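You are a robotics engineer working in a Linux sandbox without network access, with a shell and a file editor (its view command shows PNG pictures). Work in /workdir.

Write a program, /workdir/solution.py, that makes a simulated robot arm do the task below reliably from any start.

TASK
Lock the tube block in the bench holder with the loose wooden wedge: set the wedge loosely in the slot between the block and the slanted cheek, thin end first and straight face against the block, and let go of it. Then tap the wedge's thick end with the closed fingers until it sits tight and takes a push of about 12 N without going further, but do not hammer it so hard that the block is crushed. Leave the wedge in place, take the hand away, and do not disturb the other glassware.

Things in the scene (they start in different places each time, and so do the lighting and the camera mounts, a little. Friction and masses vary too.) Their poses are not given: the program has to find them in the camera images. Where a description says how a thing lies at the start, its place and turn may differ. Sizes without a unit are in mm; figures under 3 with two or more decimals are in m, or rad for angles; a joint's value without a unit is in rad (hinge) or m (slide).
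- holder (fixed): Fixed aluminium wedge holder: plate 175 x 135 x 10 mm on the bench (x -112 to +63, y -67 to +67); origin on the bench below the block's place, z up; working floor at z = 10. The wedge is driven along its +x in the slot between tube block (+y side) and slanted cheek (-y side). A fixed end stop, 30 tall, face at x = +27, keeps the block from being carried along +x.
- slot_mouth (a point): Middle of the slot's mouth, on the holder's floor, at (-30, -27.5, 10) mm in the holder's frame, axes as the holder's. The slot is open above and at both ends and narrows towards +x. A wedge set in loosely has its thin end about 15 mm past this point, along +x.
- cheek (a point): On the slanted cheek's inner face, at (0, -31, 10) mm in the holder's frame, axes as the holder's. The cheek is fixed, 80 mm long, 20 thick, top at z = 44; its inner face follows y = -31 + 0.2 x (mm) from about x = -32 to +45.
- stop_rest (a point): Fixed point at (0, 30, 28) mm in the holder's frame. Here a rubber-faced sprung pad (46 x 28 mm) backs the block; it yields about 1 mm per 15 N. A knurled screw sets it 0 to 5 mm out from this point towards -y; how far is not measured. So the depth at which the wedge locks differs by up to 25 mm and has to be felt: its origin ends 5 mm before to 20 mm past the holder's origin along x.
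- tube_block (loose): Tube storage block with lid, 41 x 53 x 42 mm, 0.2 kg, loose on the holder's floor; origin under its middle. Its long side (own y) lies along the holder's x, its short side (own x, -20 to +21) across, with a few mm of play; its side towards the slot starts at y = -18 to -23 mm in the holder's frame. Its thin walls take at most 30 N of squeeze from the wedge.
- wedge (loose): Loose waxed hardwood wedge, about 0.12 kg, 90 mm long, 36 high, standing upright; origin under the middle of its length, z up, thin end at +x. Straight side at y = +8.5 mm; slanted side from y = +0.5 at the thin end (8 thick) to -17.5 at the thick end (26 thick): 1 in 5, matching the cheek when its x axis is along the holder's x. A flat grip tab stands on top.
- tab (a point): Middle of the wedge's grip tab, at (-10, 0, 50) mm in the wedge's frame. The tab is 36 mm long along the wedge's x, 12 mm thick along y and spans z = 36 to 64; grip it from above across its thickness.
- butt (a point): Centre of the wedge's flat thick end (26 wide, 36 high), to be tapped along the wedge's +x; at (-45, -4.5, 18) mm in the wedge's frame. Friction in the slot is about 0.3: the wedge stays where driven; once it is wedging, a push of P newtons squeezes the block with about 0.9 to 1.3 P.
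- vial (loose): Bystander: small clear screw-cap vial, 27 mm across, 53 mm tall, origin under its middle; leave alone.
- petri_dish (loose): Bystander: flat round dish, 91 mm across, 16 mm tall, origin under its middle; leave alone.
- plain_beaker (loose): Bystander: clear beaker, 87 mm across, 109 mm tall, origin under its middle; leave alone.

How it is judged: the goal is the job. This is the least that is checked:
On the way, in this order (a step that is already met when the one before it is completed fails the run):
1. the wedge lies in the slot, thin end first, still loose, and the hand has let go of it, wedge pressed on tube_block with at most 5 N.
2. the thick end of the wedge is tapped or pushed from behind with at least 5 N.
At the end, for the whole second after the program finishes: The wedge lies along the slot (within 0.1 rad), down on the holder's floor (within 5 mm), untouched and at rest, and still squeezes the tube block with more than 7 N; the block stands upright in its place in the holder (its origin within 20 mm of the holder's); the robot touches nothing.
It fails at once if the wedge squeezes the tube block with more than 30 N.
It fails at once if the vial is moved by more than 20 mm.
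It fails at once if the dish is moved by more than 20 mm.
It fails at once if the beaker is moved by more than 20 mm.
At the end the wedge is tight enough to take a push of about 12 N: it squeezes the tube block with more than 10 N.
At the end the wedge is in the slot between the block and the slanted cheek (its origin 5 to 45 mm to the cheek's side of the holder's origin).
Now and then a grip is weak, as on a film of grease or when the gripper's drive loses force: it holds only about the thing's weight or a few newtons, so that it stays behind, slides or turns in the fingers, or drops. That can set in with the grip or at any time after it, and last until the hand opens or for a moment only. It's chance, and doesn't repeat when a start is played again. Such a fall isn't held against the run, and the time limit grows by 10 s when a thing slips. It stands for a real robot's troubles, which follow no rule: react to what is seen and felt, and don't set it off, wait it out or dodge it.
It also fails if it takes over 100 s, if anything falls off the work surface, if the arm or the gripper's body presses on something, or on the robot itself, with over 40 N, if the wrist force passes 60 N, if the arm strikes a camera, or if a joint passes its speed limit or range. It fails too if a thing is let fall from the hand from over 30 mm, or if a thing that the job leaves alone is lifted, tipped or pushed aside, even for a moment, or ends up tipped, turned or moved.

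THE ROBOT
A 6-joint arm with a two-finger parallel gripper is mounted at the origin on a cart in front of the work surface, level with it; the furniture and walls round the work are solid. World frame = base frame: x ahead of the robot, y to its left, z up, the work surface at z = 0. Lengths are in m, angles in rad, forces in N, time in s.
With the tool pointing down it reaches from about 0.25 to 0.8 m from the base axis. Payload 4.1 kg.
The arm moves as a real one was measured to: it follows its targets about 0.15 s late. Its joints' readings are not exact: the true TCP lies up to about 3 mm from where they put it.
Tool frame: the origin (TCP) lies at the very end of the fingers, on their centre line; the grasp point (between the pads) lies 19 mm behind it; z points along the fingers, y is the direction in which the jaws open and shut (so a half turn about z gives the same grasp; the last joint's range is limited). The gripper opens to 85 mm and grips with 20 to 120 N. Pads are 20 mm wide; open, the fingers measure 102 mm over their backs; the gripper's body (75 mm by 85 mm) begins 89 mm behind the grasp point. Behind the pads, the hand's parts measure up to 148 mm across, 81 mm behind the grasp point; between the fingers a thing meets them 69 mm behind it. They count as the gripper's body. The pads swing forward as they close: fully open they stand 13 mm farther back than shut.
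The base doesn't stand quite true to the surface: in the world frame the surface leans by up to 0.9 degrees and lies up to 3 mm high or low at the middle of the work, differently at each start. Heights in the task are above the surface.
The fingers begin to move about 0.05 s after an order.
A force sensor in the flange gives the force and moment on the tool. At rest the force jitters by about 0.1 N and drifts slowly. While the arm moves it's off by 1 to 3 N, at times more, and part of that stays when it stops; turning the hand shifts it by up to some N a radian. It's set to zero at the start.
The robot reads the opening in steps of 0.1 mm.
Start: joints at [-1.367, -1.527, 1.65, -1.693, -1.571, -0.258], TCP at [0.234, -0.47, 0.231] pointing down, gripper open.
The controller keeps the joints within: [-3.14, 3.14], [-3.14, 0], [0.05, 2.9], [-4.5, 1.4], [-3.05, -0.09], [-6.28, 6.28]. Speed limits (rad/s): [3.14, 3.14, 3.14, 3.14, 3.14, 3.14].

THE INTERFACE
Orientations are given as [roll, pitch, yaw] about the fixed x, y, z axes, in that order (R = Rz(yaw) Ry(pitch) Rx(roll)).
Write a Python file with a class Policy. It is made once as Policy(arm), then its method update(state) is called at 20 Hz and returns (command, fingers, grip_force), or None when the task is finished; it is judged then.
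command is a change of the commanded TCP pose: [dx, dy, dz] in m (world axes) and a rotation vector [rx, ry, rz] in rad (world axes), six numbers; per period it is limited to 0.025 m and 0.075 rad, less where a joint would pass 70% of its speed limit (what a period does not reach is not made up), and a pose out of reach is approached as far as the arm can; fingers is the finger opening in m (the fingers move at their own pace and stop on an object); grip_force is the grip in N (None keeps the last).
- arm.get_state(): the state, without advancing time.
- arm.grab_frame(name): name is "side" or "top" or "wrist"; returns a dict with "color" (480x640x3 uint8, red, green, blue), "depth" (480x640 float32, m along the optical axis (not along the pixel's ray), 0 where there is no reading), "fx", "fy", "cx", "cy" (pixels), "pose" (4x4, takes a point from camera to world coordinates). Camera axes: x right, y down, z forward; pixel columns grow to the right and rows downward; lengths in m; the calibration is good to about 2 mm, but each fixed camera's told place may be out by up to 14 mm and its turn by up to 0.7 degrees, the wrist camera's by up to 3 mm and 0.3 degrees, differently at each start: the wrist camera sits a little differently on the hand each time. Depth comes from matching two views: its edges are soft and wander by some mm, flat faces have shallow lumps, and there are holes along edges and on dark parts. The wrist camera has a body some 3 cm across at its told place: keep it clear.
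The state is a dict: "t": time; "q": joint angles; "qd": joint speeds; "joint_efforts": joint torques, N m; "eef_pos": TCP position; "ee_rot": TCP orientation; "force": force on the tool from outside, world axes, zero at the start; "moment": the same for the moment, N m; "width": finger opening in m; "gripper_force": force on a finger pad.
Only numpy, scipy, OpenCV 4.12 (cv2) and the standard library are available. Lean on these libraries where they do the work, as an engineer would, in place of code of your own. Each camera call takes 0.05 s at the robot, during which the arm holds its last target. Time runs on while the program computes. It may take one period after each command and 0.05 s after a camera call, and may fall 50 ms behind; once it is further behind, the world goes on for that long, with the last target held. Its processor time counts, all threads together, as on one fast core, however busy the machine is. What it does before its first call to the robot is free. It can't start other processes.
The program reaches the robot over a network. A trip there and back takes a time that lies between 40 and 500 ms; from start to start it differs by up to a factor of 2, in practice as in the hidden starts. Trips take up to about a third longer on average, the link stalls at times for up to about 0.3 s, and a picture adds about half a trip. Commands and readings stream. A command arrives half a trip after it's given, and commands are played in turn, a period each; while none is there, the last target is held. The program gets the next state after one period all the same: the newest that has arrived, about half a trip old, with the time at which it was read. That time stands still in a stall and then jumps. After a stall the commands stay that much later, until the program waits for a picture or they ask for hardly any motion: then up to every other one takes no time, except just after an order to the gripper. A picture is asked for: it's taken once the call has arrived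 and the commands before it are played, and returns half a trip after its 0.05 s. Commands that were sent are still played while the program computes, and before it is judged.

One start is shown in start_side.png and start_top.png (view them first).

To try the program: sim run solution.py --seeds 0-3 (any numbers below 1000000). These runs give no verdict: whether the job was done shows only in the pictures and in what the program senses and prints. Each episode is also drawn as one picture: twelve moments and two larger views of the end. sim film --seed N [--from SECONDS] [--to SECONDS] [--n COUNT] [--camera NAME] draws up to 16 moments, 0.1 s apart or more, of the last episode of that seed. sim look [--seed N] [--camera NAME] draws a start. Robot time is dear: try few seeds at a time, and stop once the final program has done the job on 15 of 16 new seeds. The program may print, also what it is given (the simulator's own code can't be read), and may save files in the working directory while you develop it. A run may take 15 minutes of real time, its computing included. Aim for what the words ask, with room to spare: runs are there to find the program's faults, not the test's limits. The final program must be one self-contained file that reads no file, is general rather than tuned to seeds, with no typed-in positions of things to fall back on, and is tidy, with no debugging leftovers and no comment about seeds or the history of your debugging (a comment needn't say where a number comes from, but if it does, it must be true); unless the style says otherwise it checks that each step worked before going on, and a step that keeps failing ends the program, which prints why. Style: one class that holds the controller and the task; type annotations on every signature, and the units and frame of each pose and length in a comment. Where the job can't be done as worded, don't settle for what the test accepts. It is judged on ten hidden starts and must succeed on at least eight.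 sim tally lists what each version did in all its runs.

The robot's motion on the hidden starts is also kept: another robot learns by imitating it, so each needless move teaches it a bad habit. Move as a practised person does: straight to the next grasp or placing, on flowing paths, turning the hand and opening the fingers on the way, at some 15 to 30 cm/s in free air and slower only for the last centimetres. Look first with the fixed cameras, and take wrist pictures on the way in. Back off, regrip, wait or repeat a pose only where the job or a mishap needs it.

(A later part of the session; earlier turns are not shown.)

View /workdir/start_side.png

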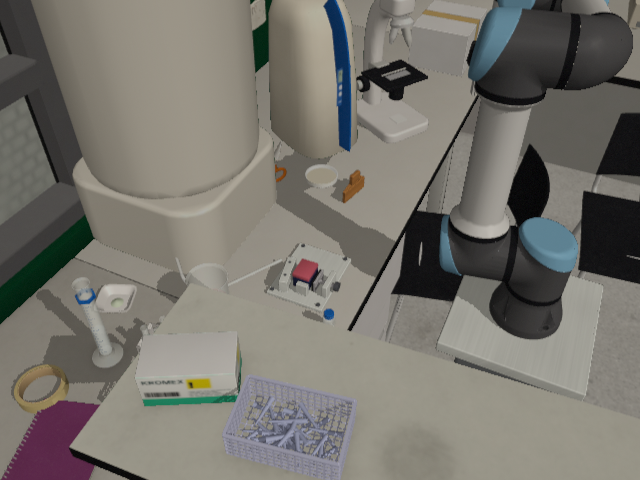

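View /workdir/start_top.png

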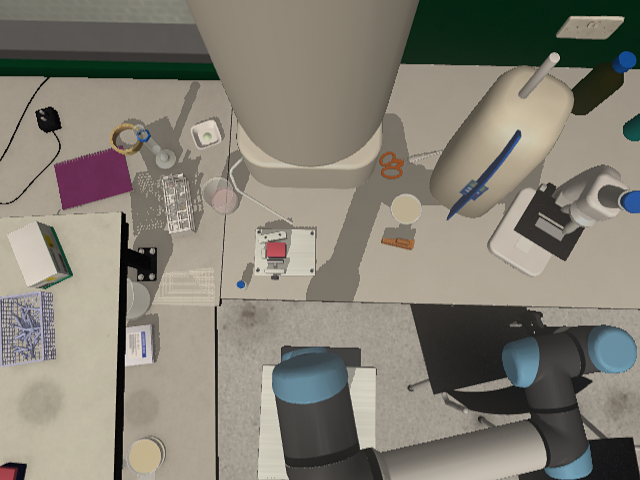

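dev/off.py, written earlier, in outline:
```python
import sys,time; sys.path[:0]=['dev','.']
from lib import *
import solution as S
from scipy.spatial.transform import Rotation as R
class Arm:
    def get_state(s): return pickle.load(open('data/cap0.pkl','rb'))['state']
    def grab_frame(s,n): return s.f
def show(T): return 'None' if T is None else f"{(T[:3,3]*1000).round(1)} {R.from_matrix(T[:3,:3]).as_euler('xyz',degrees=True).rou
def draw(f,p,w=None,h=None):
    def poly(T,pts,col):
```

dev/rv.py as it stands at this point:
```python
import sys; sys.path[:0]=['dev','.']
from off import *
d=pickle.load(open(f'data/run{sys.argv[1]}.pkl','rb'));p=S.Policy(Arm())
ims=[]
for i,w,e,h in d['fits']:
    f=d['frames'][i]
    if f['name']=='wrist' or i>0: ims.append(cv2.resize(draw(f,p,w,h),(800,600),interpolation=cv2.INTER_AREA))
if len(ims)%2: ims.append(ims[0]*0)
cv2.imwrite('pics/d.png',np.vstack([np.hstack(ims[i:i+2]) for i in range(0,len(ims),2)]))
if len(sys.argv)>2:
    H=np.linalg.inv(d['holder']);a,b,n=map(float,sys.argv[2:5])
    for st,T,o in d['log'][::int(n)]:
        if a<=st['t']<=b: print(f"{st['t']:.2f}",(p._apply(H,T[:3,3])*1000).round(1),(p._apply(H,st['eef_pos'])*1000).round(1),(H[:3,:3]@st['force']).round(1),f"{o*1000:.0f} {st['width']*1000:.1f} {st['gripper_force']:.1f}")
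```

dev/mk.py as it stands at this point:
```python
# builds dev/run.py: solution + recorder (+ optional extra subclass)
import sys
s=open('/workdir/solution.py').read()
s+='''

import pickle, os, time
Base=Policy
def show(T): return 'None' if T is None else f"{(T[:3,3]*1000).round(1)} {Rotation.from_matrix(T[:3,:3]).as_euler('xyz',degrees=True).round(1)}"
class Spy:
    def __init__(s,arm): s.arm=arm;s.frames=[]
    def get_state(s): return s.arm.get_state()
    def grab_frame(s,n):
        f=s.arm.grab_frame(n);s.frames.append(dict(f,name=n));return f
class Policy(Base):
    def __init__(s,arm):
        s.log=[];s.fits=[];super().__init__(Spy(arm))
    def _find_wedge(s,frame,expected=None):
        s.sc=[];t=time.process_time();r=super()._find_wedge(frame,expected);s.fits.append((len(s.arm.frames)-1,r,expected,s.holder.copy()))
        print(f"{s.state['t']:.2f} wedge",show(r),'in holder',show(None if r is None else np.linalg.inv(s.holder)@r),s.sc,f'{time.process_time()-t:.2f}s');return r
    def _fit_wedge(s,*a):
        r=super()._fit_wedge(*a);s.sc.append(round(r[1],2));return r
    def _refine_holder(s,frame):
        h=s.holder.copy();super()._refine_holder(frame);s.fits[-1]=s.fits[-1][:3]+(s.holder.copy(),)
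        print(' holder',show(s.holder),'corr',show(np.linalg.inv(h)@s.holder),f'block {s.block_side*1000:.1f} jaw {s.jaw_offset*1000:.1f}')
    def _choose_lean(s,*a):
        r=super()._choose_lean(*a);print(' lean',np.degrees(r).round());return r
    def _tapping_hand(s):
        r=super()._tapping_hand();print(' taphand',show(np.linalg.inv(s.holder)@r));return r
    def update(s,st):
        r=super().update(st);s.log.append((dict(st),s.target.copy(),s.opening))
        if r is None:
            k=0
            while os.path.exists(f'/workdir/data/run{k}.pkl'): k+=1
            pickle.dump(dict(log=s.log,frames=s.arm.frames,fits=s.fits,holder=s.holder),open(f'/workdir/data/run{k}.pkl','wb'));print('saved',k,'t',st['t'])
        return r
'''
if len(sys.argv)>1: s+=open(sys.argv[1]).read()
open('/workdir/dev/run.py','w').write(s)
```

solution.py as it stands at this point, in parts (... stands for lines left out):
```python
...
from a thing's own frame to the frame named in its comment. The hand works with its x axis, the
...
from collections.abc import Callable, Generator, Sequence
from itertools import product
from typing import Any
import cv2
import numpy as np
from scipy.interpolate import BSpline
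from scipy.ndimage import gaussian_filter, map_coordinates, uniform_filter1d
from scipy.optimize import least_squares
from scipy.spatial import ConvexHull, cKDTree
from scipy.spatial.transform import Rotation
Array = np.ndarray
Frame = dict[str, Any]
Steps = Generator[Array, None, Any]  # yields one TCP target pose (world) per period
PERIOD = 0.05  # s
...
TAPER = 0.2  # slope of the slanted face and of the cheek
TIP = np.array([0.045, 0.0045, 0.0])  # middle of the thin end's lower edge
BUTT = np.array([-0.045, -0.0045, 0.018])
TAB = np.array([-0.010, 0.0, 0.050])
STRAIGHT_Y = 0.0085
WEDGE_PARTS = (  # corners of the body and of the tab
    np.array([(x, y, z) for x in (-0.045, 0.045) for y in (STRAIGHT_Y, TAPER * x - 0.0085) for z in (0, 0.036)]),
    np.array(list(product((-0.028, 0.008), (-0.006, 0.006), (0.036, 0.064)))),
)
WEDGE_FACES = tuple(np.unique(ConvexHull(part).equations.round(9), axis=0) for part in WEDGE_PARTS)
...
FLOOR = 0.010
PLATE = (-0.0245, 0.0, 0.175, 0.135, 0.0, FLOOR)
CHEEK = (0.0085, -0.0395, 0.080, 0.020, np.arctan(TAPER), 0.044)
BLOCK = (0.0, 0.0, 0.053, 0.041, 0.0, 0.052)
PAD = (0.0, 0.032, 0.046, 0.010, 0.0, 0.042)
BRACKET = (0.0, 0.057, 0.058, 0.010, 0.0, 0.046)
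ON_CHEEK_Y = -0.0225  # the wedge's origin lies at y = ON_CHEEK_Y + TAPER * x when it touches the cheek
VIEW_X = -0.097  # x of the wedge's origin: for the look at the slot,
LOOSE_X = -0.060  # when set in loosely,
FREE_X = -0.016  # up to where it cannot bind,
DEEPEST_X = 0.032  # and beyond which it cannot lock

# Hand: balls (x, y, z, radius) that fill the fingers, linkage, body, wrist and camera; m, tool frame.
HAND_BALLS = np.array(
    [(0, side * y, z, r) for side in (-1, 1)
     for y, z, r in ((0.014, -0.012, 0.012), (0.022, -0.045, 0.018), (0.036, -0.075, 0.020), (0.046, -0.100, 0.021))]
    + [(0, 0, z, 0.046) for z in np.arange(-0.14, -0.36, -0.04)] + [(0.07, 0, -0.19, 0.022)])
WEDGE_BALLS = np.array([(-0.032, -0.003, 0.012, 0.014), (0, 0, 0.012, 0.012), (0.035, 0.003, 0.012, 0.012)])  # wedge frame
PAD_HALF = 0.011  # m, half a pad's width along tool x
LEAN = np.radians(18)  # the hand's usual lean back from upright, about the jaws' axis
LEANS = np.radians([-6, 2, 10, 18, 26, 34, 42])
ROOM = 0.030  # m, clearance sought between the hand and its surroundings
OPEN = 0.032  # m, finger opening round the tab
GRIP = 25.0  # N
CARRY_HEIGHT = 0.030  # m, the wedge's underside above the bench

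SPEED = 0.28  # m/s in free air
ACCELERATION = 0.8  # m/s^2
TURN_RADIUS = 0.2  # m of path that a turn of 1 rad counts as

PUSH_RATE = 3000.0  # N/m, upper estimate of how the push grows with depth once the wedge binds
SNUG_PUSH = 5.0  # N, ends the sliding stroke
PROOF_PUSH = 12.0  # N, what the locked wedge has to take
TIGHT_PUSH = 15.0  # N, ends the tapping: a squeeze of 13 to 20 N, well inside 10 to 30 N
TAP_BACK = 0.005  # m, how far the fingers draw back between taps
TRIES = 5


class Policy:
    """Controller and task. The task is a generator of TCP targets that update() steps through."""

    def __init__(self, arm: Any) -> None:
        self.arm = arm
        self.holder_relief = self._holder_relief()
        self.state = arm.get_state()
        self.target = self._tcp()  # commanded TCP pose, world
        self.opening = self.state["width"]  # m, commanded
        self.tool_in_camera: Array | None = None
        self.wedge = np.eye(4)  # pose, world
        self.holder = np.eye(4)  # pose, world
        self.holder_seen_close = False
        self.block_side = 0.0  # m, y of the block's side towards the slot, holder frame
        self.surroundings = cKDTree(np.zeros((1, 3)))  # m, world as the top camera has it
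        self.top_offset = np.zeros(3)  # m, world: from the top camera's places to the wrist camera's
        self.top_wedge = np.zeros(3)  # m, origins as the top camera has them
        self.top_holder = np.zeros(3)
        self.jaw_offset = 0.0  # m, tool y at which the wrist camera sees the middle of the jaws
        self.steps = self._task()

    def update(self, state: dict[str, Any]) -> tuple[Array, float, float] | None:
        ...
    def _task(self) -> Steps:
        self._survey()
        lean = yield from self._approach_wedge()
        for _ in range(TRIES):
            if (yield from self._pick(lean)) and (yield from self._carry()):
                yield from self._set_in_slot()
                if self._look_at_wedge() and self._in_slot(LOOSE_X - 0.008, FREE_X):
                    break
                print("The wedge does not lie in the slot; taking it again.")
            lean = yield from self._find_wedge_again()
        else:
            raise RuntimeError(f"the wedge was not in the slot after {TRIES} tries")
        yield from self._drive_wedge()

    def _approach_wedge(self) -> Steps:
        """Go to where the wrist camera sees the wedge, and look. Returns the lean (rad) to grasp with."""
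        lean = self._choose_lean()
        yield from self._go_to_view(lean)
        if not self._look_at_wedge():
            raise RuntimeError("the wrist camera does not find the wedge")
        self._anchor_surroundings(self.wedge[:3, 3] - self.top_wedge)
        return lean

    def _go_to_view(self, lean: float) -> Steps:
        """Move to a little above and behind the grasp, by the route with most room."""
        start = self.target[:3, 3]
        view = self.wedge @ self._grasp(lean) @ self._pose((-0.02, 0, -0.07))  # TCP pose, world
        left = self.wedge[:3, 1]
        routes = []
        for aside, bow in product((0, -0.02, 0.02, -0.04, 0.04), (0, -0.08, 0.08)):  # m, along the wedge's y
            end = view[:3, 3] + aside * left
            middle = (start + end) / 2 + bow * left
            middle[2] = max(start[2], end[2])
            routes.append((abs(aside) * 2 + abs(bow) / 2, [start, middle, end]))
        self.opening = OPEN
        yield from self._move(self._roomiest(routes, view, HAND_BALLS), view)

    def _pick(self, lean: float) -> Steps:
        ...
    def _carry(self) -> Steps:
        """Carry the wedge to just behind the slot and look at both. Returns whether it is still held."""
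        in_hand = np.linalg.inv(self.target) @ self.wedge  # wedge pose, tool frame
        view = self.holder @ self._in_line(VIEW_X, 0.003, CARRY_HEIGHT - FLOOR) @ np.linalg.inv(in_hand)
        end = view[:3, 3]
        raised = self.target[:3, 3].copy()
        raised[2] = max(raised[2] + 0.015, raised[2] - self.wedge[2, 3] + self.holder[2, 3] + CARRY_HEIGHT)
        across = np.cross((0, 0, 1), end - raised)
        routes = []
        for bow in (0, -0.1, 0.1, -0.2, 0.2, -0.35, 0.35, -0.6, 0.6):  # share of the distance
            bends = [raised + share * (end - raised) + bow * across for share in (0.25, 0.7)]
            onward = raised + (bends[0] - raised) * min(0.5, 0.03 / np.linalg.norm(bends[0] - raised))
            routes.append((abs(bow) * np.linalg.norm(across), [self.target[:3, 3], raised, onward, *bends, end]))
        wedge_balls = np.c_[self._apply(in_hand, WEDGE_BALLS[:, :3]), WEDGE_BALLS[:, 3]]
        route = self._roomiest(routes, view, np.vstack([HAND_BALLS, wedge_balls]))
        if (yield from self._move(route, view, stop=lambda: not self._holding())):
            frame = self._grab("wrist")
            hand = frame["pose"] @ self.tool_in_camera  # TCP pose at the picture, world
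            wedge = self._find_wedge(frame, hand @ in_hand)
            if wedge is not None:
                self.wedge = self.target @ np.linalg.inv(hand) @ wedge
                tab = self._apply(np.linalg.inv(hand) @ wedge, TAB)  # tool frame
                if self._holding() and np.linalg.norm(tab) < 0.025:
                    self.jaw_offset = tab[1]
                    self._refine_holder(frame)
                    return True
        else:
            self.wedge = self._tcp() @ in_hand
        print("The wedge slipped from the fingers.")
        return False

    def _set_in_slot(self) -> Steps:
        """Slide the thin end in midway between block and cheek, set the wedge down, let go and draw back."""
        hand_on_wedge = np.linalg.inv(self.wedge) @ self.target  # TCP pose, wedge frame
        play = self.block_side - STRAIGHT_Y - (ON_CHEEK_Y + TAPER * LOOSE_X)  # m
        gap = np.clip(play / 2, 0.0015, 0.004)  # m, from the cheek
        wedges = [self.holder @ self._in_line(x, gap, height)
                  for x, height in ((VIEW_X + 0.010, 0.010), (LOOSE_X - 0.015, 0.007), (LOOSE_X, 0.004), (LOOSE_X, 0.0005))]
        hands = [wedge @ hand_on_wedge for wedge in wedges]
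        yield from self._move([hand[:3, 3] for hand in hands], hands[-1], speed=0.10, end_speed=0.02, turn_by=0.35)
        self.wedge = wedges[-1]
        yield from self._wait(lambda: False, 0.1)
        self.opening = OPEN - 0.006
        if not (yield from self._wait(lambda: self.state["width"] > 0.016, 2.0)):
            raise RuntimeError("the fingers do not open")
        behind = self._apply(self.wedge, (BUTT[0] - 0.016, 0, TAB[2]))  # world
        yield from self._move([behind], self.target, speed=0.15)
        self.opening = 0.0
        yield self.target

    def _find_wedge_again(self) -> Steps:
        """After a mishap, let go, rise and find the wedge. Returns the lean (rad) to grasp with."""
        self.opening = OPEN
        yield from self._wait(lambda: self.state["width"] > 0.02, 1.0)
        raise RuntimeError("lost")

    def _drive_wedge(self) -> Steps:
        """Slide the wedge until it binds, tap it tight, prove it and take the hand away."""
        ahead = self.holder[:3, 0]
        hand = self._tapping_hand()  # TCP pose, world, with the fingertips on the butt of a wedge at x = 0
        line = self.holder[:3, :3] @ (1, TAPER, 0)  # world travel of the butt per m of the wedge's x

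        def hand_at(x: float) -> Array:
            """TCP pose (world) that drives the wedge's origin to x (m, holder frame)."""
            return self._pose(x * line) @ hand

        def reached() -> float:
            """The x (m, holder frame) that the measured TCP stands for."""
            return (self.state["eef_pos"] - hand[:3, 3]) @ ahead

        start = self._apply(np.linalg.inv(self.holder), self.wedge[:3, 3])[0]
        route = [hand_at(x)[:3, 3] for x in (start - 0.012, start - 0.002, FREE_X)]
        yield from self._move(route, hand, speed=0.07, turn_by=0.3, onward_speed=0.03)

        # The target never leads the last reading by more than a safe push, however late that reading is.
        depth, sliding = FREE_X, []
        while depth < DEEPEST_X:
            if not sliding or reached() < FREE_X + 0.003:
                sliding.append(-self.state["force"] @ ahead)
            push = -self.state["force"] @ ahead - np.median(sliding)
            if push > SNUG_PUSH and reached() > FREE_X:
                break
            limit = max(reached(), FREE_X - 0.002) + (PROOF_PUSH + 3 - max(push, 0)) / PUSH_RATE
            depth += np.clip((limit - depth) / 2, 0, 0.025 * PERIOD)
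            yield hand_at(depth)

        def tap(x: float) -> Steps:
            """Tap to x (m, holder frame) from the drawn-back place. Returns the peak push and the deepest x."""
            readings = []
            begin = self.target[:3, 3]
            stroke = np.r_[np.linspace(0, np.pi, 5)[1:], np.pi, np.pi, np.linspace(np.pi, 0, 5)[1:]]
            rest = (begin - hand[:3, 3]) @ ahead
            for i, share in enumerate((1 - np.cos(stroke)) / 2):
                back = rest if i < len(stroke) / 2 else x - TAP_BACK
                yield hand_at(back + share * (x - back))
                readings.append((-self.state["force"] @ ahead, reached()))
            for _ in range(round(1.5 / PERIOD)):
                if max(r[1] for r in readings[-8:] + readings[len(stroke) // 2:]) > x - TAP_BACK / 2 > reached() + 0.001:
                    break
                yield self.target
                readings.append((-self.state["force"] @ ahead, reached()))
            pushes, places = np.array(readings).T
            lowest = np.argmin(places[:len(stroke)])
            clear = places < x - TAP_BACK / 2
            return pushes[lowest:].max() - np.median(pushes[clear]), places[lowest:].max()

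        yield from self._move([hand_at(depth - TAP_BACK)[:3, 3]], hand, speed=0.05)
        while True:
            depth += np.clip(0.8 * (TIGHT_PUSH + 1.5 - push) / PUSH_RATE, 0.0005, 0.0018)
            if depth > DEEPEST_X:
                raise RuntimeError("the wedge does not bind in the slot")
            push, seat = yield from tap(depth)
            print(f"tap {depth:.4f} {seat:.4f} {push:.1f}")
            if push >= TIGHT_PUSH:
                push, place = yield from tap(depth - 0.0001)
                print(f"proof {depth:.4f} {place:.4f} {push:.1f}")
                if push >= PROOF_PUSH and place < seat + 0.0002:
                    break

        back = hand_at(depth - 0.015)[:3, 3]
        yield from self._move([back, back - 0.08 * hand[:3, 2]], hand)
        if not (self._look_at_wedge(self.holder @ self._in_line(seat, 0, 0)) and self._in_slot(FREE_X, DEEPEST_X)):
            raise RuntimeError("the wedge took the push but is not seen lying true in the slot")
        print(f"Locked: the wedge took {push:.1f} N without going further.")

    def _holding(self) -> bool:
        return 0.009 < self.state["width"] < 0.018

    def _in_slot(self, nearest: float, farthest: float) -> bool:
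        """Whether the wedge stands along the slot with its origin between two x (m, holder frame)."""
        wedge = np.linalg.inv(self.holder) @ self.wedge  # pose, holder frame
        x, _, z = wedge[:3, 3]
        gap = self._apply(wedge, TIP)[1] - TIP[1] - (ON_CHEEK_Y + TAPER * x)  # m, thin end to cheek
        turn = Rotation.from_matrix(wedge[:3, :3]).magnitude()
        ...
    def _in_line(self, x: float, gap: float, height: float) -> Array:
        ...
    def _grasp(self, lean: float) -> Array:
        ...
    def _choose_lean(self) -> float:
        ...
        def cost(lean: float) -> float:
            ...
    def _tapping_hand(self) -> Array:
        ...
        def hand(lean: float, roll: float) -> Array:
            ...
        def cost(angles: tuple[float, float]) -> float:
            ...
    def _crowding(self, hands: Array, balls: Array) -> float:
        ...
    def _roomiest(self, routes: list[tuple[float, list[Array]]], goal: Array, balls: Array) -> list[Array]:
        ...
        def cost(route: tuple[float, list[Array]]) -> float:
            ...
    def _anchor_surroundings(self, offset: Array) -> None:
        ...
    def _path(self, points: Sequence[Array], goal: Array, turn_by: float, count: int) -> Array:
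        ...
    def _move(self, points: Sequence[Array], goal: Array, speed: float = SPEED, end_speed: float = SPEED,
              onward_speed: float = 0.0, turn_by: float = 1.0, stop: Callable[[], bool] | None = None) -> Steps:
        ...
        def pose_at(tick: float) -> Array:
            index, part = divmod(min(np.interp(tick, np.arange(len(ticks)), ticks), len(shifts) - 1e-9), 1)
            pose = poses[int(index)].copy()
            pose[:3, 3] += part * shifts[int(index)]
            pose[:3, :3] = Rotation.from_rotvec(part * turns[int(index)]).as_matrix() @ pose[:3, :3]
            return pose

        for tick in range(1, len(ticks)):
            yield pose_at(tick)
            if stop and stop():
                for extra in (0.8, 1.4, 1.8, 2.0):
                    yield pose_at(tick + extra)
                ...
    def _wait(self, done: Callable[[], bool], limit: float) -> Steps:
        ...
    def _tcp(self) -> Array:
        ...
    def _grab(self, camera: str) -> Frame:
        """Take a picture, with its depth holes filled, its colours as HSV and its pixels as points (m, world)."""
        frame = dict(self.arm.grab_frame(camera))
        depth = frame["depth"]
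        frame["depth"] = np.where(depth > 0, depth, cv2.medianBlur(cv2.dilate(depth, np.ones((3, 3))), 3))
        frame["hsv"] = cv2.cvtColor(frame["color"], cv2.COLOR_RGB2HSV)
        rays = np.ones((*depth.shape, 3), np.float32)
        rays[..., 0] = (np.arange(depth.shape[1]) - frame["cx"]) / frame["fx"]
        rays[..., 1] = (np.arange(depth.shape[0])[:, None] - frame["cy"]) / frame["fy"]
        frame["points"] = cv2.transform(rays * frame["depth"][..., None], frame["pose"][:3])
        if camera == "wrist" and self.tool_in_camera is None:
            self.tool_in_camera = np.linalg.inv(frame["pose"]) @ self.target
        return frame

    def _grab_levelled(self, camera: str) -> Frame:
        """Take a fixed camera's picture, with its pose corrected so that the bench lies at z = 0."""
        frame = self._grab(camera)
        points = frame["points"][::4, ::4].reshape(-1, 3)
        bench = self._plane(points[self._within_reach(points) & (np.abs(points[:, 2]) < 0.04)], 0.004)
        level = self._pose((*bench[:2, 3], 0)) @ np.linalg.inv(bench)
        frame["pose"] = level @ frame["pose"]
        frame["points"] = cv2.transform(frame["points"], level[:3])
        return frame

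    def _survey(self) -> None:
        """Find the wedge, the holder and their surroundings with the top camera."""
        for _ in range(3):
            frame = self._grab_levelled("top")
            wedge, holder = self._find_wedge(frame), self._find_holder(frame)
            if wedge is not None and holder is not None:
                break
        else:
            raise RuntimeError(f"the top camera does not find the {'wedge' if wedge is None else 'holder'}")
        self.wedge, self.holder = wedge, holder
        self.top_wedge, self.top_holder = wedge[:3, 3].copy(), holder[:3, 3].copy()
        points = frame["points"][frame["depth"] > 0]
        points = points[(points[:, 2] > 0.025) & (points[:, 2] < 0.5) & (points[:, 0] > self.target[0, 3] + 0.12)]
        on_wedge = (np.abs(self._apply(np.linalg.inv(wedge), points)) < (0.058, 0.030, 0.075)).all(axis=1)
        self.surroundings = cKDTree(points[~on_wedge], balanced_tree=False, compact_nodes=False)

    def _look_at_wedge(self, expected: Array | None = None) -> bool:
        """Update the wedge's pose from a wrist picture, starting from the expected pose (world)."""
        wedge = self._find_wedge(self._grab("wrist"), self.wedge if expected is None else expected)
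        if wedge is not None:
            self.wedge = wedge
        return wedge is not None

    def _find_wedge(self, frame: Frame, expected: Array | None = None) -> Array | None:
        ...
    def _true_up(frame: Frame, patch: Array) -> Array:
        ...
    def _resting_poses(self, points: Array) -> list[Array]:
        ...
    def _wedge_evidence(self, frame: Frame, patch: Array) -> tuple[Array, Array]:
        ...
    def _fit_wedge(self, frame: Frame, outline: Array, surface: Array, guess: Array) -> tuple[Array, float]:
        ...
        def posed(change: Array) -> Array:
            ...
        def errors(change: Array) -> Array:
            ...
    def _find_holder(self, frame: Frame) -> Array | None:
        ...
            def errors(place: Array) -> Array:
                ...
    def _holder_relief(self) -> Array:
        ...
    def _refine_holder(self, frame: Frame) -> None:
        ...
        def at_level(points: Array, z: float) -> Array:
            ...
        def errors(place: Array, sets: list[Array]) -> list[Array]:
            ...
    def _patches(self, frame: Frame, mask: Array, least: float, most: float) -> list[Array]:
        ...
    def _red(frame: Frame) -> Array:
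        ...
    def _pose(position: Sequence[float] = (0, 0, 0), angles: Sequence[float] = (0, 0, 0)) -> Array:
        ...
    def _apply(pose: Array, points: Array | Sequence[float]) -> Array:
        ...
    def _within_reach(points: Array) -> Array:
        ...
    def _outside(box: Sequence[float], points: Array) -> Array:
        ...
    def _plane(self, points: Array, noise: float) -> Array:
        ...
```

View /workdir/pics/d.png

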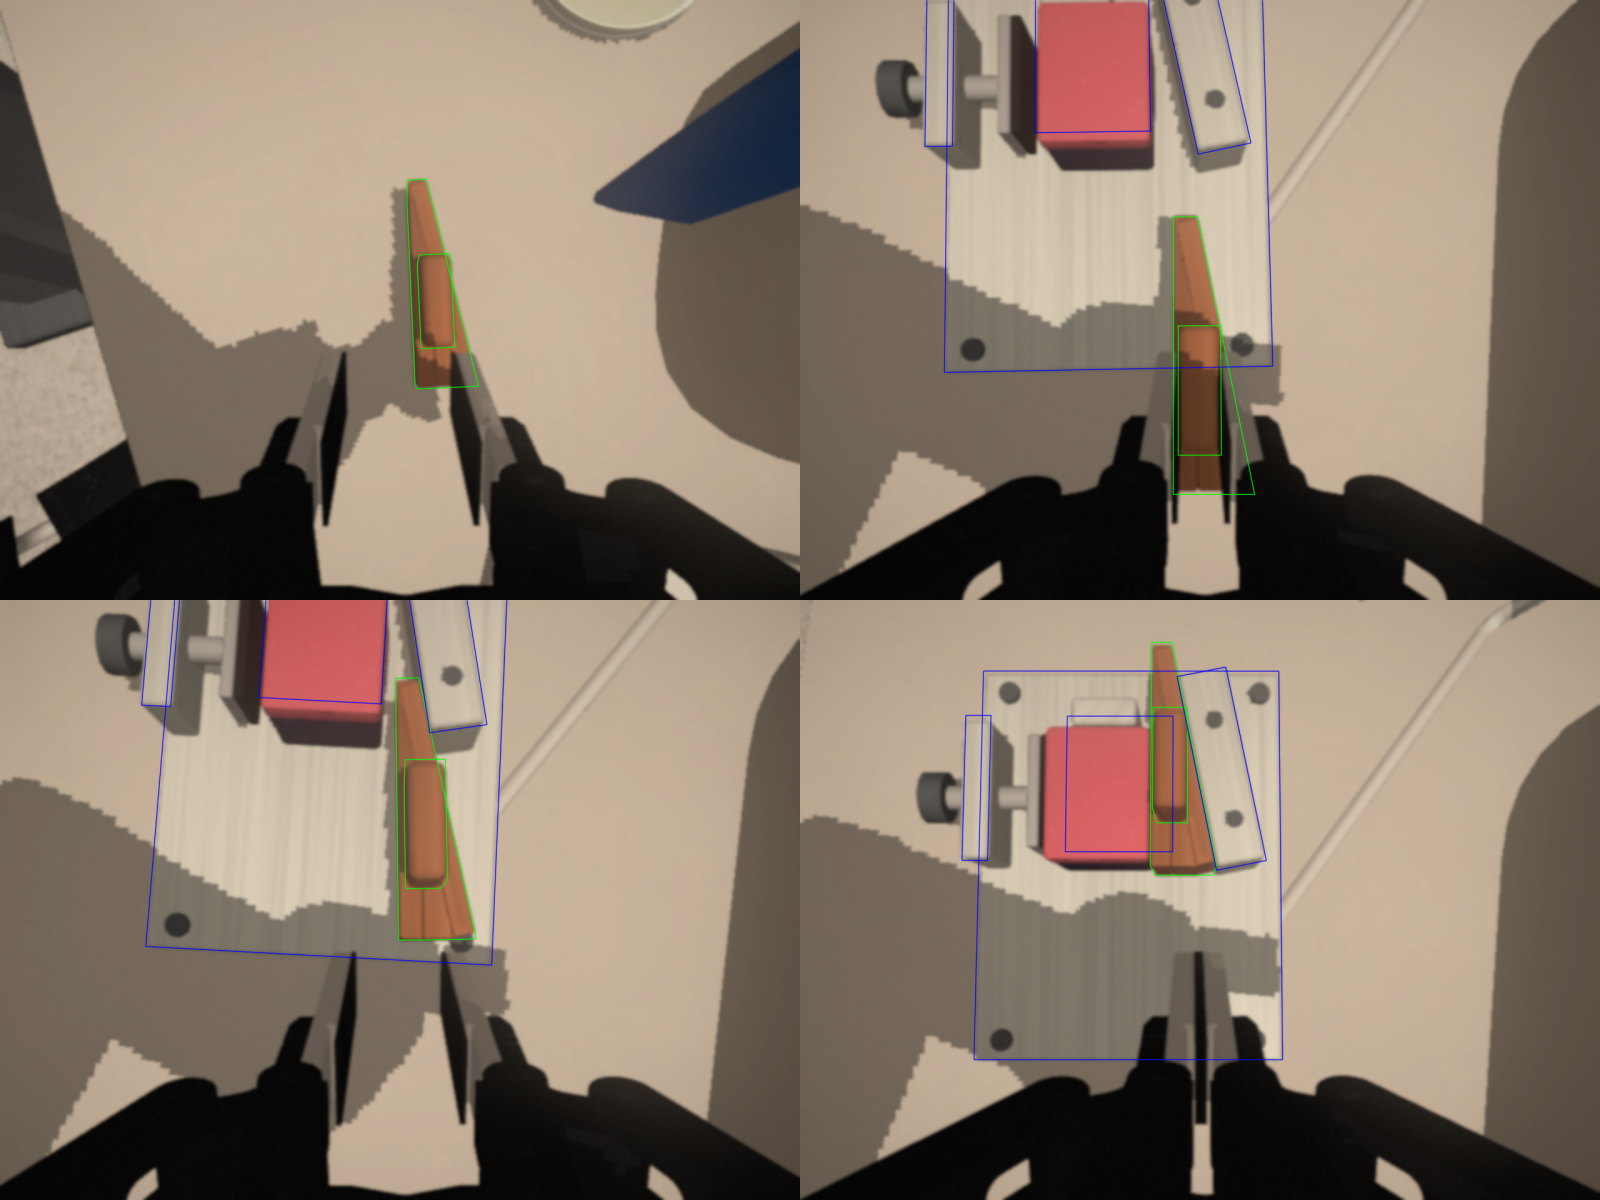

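```bash
cd /workdir; cat > dev/v7.py <<'E'
import sys; sys.path[:0]=['dev','.']
from off import *
P=S.Policy._pose
for k in (0,1):
    d=pickle.load(open(f'data/cap{k}.pkl','rb'));st=d['state'];M=np.linalg.inv(P(st['eef_pos'],st['ee_rot']))@d['wrist']['pose'];print((M[:3,3]*1000).round(2),R.from_matrix(M[:3,:3]).as_euler('xyz',degrees=True))
log,fr=pickle.load(open('data/probe0.pkl','rb'))
for f,st,_ in (fr[2],fr[4]):
    M=np.linalg.inv(P(st['eef_pos'],st['ee_rot']))@f['pose'];print((M[:3,3]*1000).round(2),R.from_matrix(M[:3,:3]).as_euler('xyz',degrees=True))
E
python3 dev/v7.py
```

View /workdir/pics/film_4_1.png

```text
[  70.47   -3.51 -188.38] [-13.8342   0.0212  89.9736]
[  70.46   -3.51 -188.37] [-13.836    0.0229  89.9722]
[  70.47   -3.51 -188.39] [-13.8352   0.023   89.9729]
[  70.47   -3.51 -188.37] [-13.8343   0.0197  89.9734]
```

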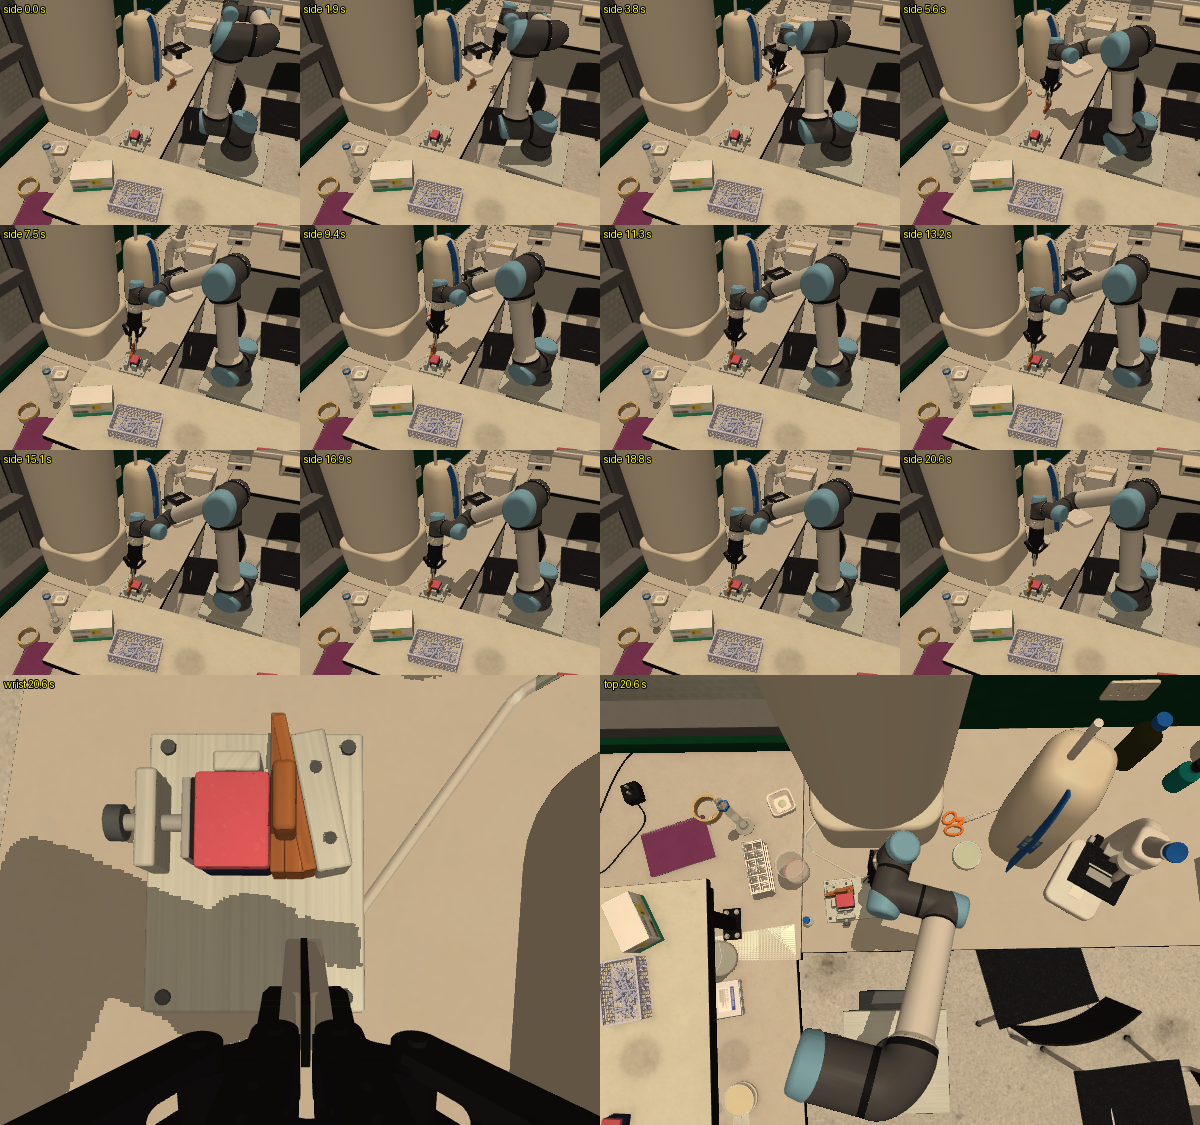

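```bash
cd /workdir; python3 - <<'E'
import re
s=open('solution.py').read()
def rep(a,b):
    global s
    assert s.count(a)==1,(a,s.count(a)); s=s.replace(a,b)
def between(a,b,new):
    global s
    i=s.index(a);j=s.index(b,i);s=s[:i]+new+s[j:]
rep("        self.tool_in_camera: Array | None = None\n","")
rep('''        if camera == "wrist" and self.tool_in_camera is None:
            self.tool_in_camera = np.linalg.inv(frame["pose"]) @ self.target
''','''        self.state = self.arm.get_state()
''')
rep('frame["pose"] @ self.tool_in_camera','frame["pose"] @ np.linalg.inv(self._pose(*CAMERA_MOUNT))')
rep("PAD_HALF = 0.011","CAMERA_MOUNT = ((0.07047, -0.00351, -0.18838), np.radians([-13.835, 0.022, 89.973]))  # as told; m, rad, tool frame\nPAD_HALF = 0.010")
rep("GRIP = 25.0","GRIP = 20.0")
rep("FREE_X = -0.016","FREE_X = -0.011");rep("DEEPEST_X = 0.032","DEEPEST_X = 0.038")
rep("TAP_BACK = 0.005","TAP_BACK = 0.006")
rep("0.009 < self.state","0.007 < self.state")
rep("CARRY_HEIGHT = 0.030  # m, the wedge's underside above the bench","CARRY_HEIGHT = 0.030  # m, the wedge's underside above the bench on the way\nVIEW_HEIGHT = 0.012  # m, and above the holder's floor on arriving")
rep("CARRY_HEIGHT - FLOOR)","VIEW_HEIGHT)")
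rep('''            bends = [raised + share * (end - raised) + bow * across for share in (0.25, 0.7)]
''','''            bends = [raised + share * (end - raised) * (1, 1, 0) + bow * across for share in (0.25, 0.75)]
''')
rep("((VIEW_X + 0.010, 0.010), (LOOSE_X - 0.015, 0.007), (LOOSE_X, 0.004), (LOOSE_X, 0.0005))","((VIEW_X + 0.010, 0.007), (LOOSE_X - 0.015, 0.005), (LOOSE_X, 0.003), (LOOSE_X, 0.0007))")
rep('''        self._anchor_surroundings(self.wedge[:3, 3] - self.top_wedge)
        return lean''','''        self._anchor_surroundings(self.wedge[:3, 3] - self.top_wedge)
        bench = self._bench(frame, 0.001)
        self.holder[2, 3] -= self._apply(np.linalg.inv(bench), self.holder[:3, 3])[2]
        return lean''')
rep('''        if not self._look_at_wedge():
            raise RuntimeError("the wrist camera does not find the wedge")''','''        frame = self._grab("wrist")
        if not self._see_wedge(frame):
            raise RuntimeError("the wrist camera does not find the wedge")''')
rep("if self._look_at_wedge() and",'if self._see_wedge(self._grab("wrist")) and')
between("    def _look_at_wedge","        if wedge is not None:\n            self.wedge = wedge\n        return",'''    def _see_wedge(self, frame: Frame) -> bool:
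        """Update the wedge's pose from a picture. Returns whether it was seen."""
        wedge = self._find_wedge(frame, self.wedge)
''')
rep('''        points = frame["points"][::4, ::4].reshape(-1, 3)
        bench = self._plane(points[self._within_reach(points) & (np.abs(points[:, 2]) < 0.04)], 0.004)
''','''        bench = self._bench(frame, 0.004)
''')
rep('''    def _survey(''','''    def _bench(self, frame: Frame, noise: float) -> Array:
        """Pose (world) of the bench's plane in a picture whose depths scatter by noise (m)."""
        points = frame["points"][::5, ::5].reshape(-1, 3)
        return self._plane(points[self._within_reach(points) & (np.abs(points[:, 2]) < 0.04)], noise)

    def _survey(''')
between("    def _drive_wedge","    def _holding",'''    def _drive_wedge(self) -> Steps:
        """Slide the wedge until it binds, tap it tight, prove it and take the hand away."""
        self.tapper = self._tapping_hand()
        depth, push = yield from self._slide_until_snug()
        yield from self._move([self._tapper_at(depth - TAP_BACK)[:3, 3]], self.tapper, speed=0.05)
        yield from self._wait(lambda: self._depth() < depth - 0.7 * TAP_BACK, 1.0)
        while True:
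            depth += np.clip((TIGHT_PUSH + 1 - push) / PUSH_RATE, 0.0005, 0.0018)
            if depth > DEEPEST_X:
                raise RuntimeError("the wedge does not bind in the slot")
            push, seat = yield from self._tap(depth)
            print(f"tap {depth:.4f} {seat:.4f} {push:.1f}")
            if push >= TIGHT_PUSH:
                proof, reached = yield from self._tap(depth - 0.0002)
                print(f"proof {depth:.4f} {reached:.4f} {proof:.1f}")
                if proof >= PROOF_PUSH and reached < seat + 0.0002:
                    break
                if push > HARDEST_PUSH:
                    raise RuntimeError("the wedge still gives way, and harder taps could crush the block")
        back = self._tapper_at(depth - 0.015)[:3, 3]
        yield from self._move([back, back - 0.08 * self.tapper[:3, 2]], self.tapper)
        self.wedge = self.holder @ self._in_line(seat, 0, 0)
        if not (self._see_wedge(self._grab("wrist")) and self._in_slot(FREE_X, DEEPEST_X)):
            raise RuntimeError("the wedge took the push but is not seen lying true in the slot")
        print(f"Locked: the wedge took {proof:.1f} N without going further.")

    def _slide_until_snug(self) -> Steps:
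        """Come down behind the butt and slide the wedge on until it resists. Returns the depth (m) and push (N)."""
        start = self._apply(np.linalg.inv(self.holder), self.wedge[:3, 3])[0]
        route = [self._tapper_at(x)[:3, 3] for x in (start - 0.012, start - 0.003, FREE_X)]
        yield from self._move(route, self.tapper, speed=0.09, end_speed=0.015, onward_speed=0.015, turn_by=0.3)
        depth, sliding = FREE_X, [self._push()]
        while depth < DEEPEST_X:
            if self._depth() < FREE_X:
                sliding.append(self._push())
            push = max(self._push() - np.median(sliding), 0)
            if push > SNUG_PUSH:
                return depth, min(push + (depth - self._depth()) * PUSH_RATE / 2, PROOF_PUSH)
            # However late the reading is, the target leads it by no more than a safe push.
            limit = max(self._depth(), FREE_X - 0.002) + (TIGHT_PUSH - push) / PUSH_RATE
            depth += np.clip(limit - depth, 0, 0.015 * PERIOD)
            yield self._tapper_at(depth)
        raise RuntimeError("the wedge does not bind in the slot")

    def _tap(self, depth: float) -> Steps:
        """Tap to a depth (m) and draw back. Returns the peak push (N) and the depth the fingers reached (m)."""
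        start = (self.target[:3, 3] - self.tapper[:3, 3]) @ self.holder[:3, 0]
        ease = (1 - np.cos(np.linspace(0, np.pi, 5)[1:])) / 2
        stroke = np.r_[start + ease * (depth - start), depth, depth, depth - ease * TAP_BACK]
        pushes, depths = [], []
        for tick in range(round(1.8 / PERIOD)):
            yield self._tapper_at(stroke[min(tick, len(stroke) - 1)])
            pushes.append(self._push())
            depths.append(self._depth())
            if tick >= len(stroke) - 1 and max(depths) > depth - 0.6 * TAP_BACK > depths[-1] + 0.0003:
                break
        clear = np.array(depths) < min(depths) + 0.001
        return max(pushes) - np.median(np.array(pushes)[clear]), max(depths)

    def _tapper_at(self, depth: float) -> Array:
        """TCP pose (world) that drives the wedge's origin along the cheek to x = depth (m, holder frame)."""
        return self._pose(depth * self.holder[:3, :3] @ (1, TAPER, 0)) @ self.tapper

    def _depth(self) -> float:
        """The wedge's x (m, holder frame) that the measured TCP stands for."""
        return (self.state["eef_pos"] - self.tapper[:3, 3]) @ self.holder[:3, 0]

    def _push(self) -> float:
        """The hand's push along the slot (N), with the sensor's offset still in it."""
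        return -self.state["force"] @ self.holder[:3, 0]

''')
rep("PUSH_RATE = 3000.0","PUSH_RATE = 2600.0")
rep("TAP_BACK = 0.006","HARDEST_PUSH = 19.0  # N, no deeper tap follows one as hard as this\nTAP_BACK = 0.006")
rep("        self.steps = self._task()","        self.tapper = np.eye(4)  # TCP pose, world, with the fingertips on the butt of a wedge at holder x = 0\n        self.steps = self._task()")
between("    def _find_wedge_again","    def _drive_wedge",'''    def _find_wedge_again(self) -> Steps:
        """After a mishap, let go, rise and look where the wedge should be. Returns the lean (rad) to grasp with."""
        self.opening = OPEN
        yield from self._wait(lambda: self.state["width"] > 0.02, 1.0)
        heading = np.arctan2(self.wedge[1, 0], self.wedge[0, 0])
        self.wedge = self._pose((*self.wedge[:2, 3], self.holder[2, 3]), (0, 0, heading))
        for camera in ("side", "top", None):
            lean = self._choose_lean()
            yield from self._go_to_view(lean)
            if self._see_wedge(self._grab("wrist")):
                return self._choose_lean()
            if camera:
                self._see_wedge(self._grab_levelled(camera))
        raise RuntimeError("no camera finds the wedge")

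''')
rep('''            middle[2] = max(start[2], end[2])
            routes.append((abs(aside) * 2 + abs(bow) / 2, [start, middle, end]))''','''            middle[2] = max(start[2], end[2])
            rise = [np.r_[start[:2], end[2]]] if start[2] < end[2] - 0.01 else []
            routes.append((abs(aside) * 2 + abs(bow) / 2, [start, *rise, middle, end]))''')
rep('''            if stop and stop():
                for extra''','''            if stop and stop():
                self.stopped_at = self._tcp()
                for extra''')
rep("self.wedge = self._tcp() @ in_hand","self.wedge = self.stopped_at @ in_hand")
rep("        self.steps = self._task()","        self.stopped_at = np.eye(4)  # measured TCP pose, world, when a move was last cut short\n        self.steps = self._task()")
open('solution.py','w').write(s)
E
cat > dev/f_sag.py <<'E'
Rec=Policy
class Policy(Rec):
    def _set_in_slot(s):
        for o in (.0105,.011,.0114,0):
            s.opening=o;yield from s._wait(lambda:False,.6);print(o,s.state['width'],s.state['gripper_force'])
        s.wedge[2,3]+=.007
        yield from super()._set_in_slot()
E
python3 dev/mk.py dev/f_sag.py; sed -i 's/^import pickle, os, time/&\nnp.set_printoptions(suppress=True)/' dev/mk.py; sim run dev/run.py --seeds 2; python3 dev/rv.py 1 8 11 1
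```

```text
seed 2: stopped at 8.80 s: the force at the wrist passed 60 N (8.8 s, 0.15 s of it while the program computed)
  peaks (forces smoothed over 0.04 s; joint_speed as a share of its limit): {'wrist_N': 60.79, 'joint_speed': 0.35}
  printed:
    0.25 wedge [ 4.581e+02 -2.051e+02 -1.000e-01] [-0.  -0.  49.9] in holder [ 4.581e+02 -2.051e+02 -1.000e-01] [-0.  -0.  49.9] [0.97, 0.86] 0.04s
     lean 18.0
    2.48 wedge [ 446.7 -209.8   -4.2] [-0.  -0.8 50.1] in holder [-324.1   -4.6   -4.2] [ -0.   -0.8 -27.8] [0.89] 0.03s
    5.28 wedge [513.9  -9.9  20.1] [-0.1  0.2 76.3] in holder [-107.6  -38.5   22.8] [-0.1  0.2 -1.6] [0.78, 0.78, 0.5] 0.06s
     holder [498.3 101.2  -0.8] [-0.2 -0.4 76.3] corr [-2.3  0.   2. ] [-0.2 -0.4 -1.6] block -20.5 jaw 0.6
    0.0105 0.010742000000000002 21.314428746700287
    0.011 0.011004000000000002 15.382837057113647
    0.0114 0.011397000000000001 9.194281250238419
    0 0.010611 22.001151144504547
seed 2 drawn, picture: /workdir/pics/film_5_2.png
1 run
Traceback (most recent call last):
  File "/workdir/dev/rv.py", line 3, in <module>
    d=pickle.load(open(f'data/run{sys.argv[1]}.pkl','rb'));p=S.Policy(Arm())
                  ~~~~^^^^^^^^^^^^^^^^^^^^^^^^^^^^^^^^^^^
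FileNotFoundError: [Errno 2] No such file or directory: 'data/run1.pkl'
```

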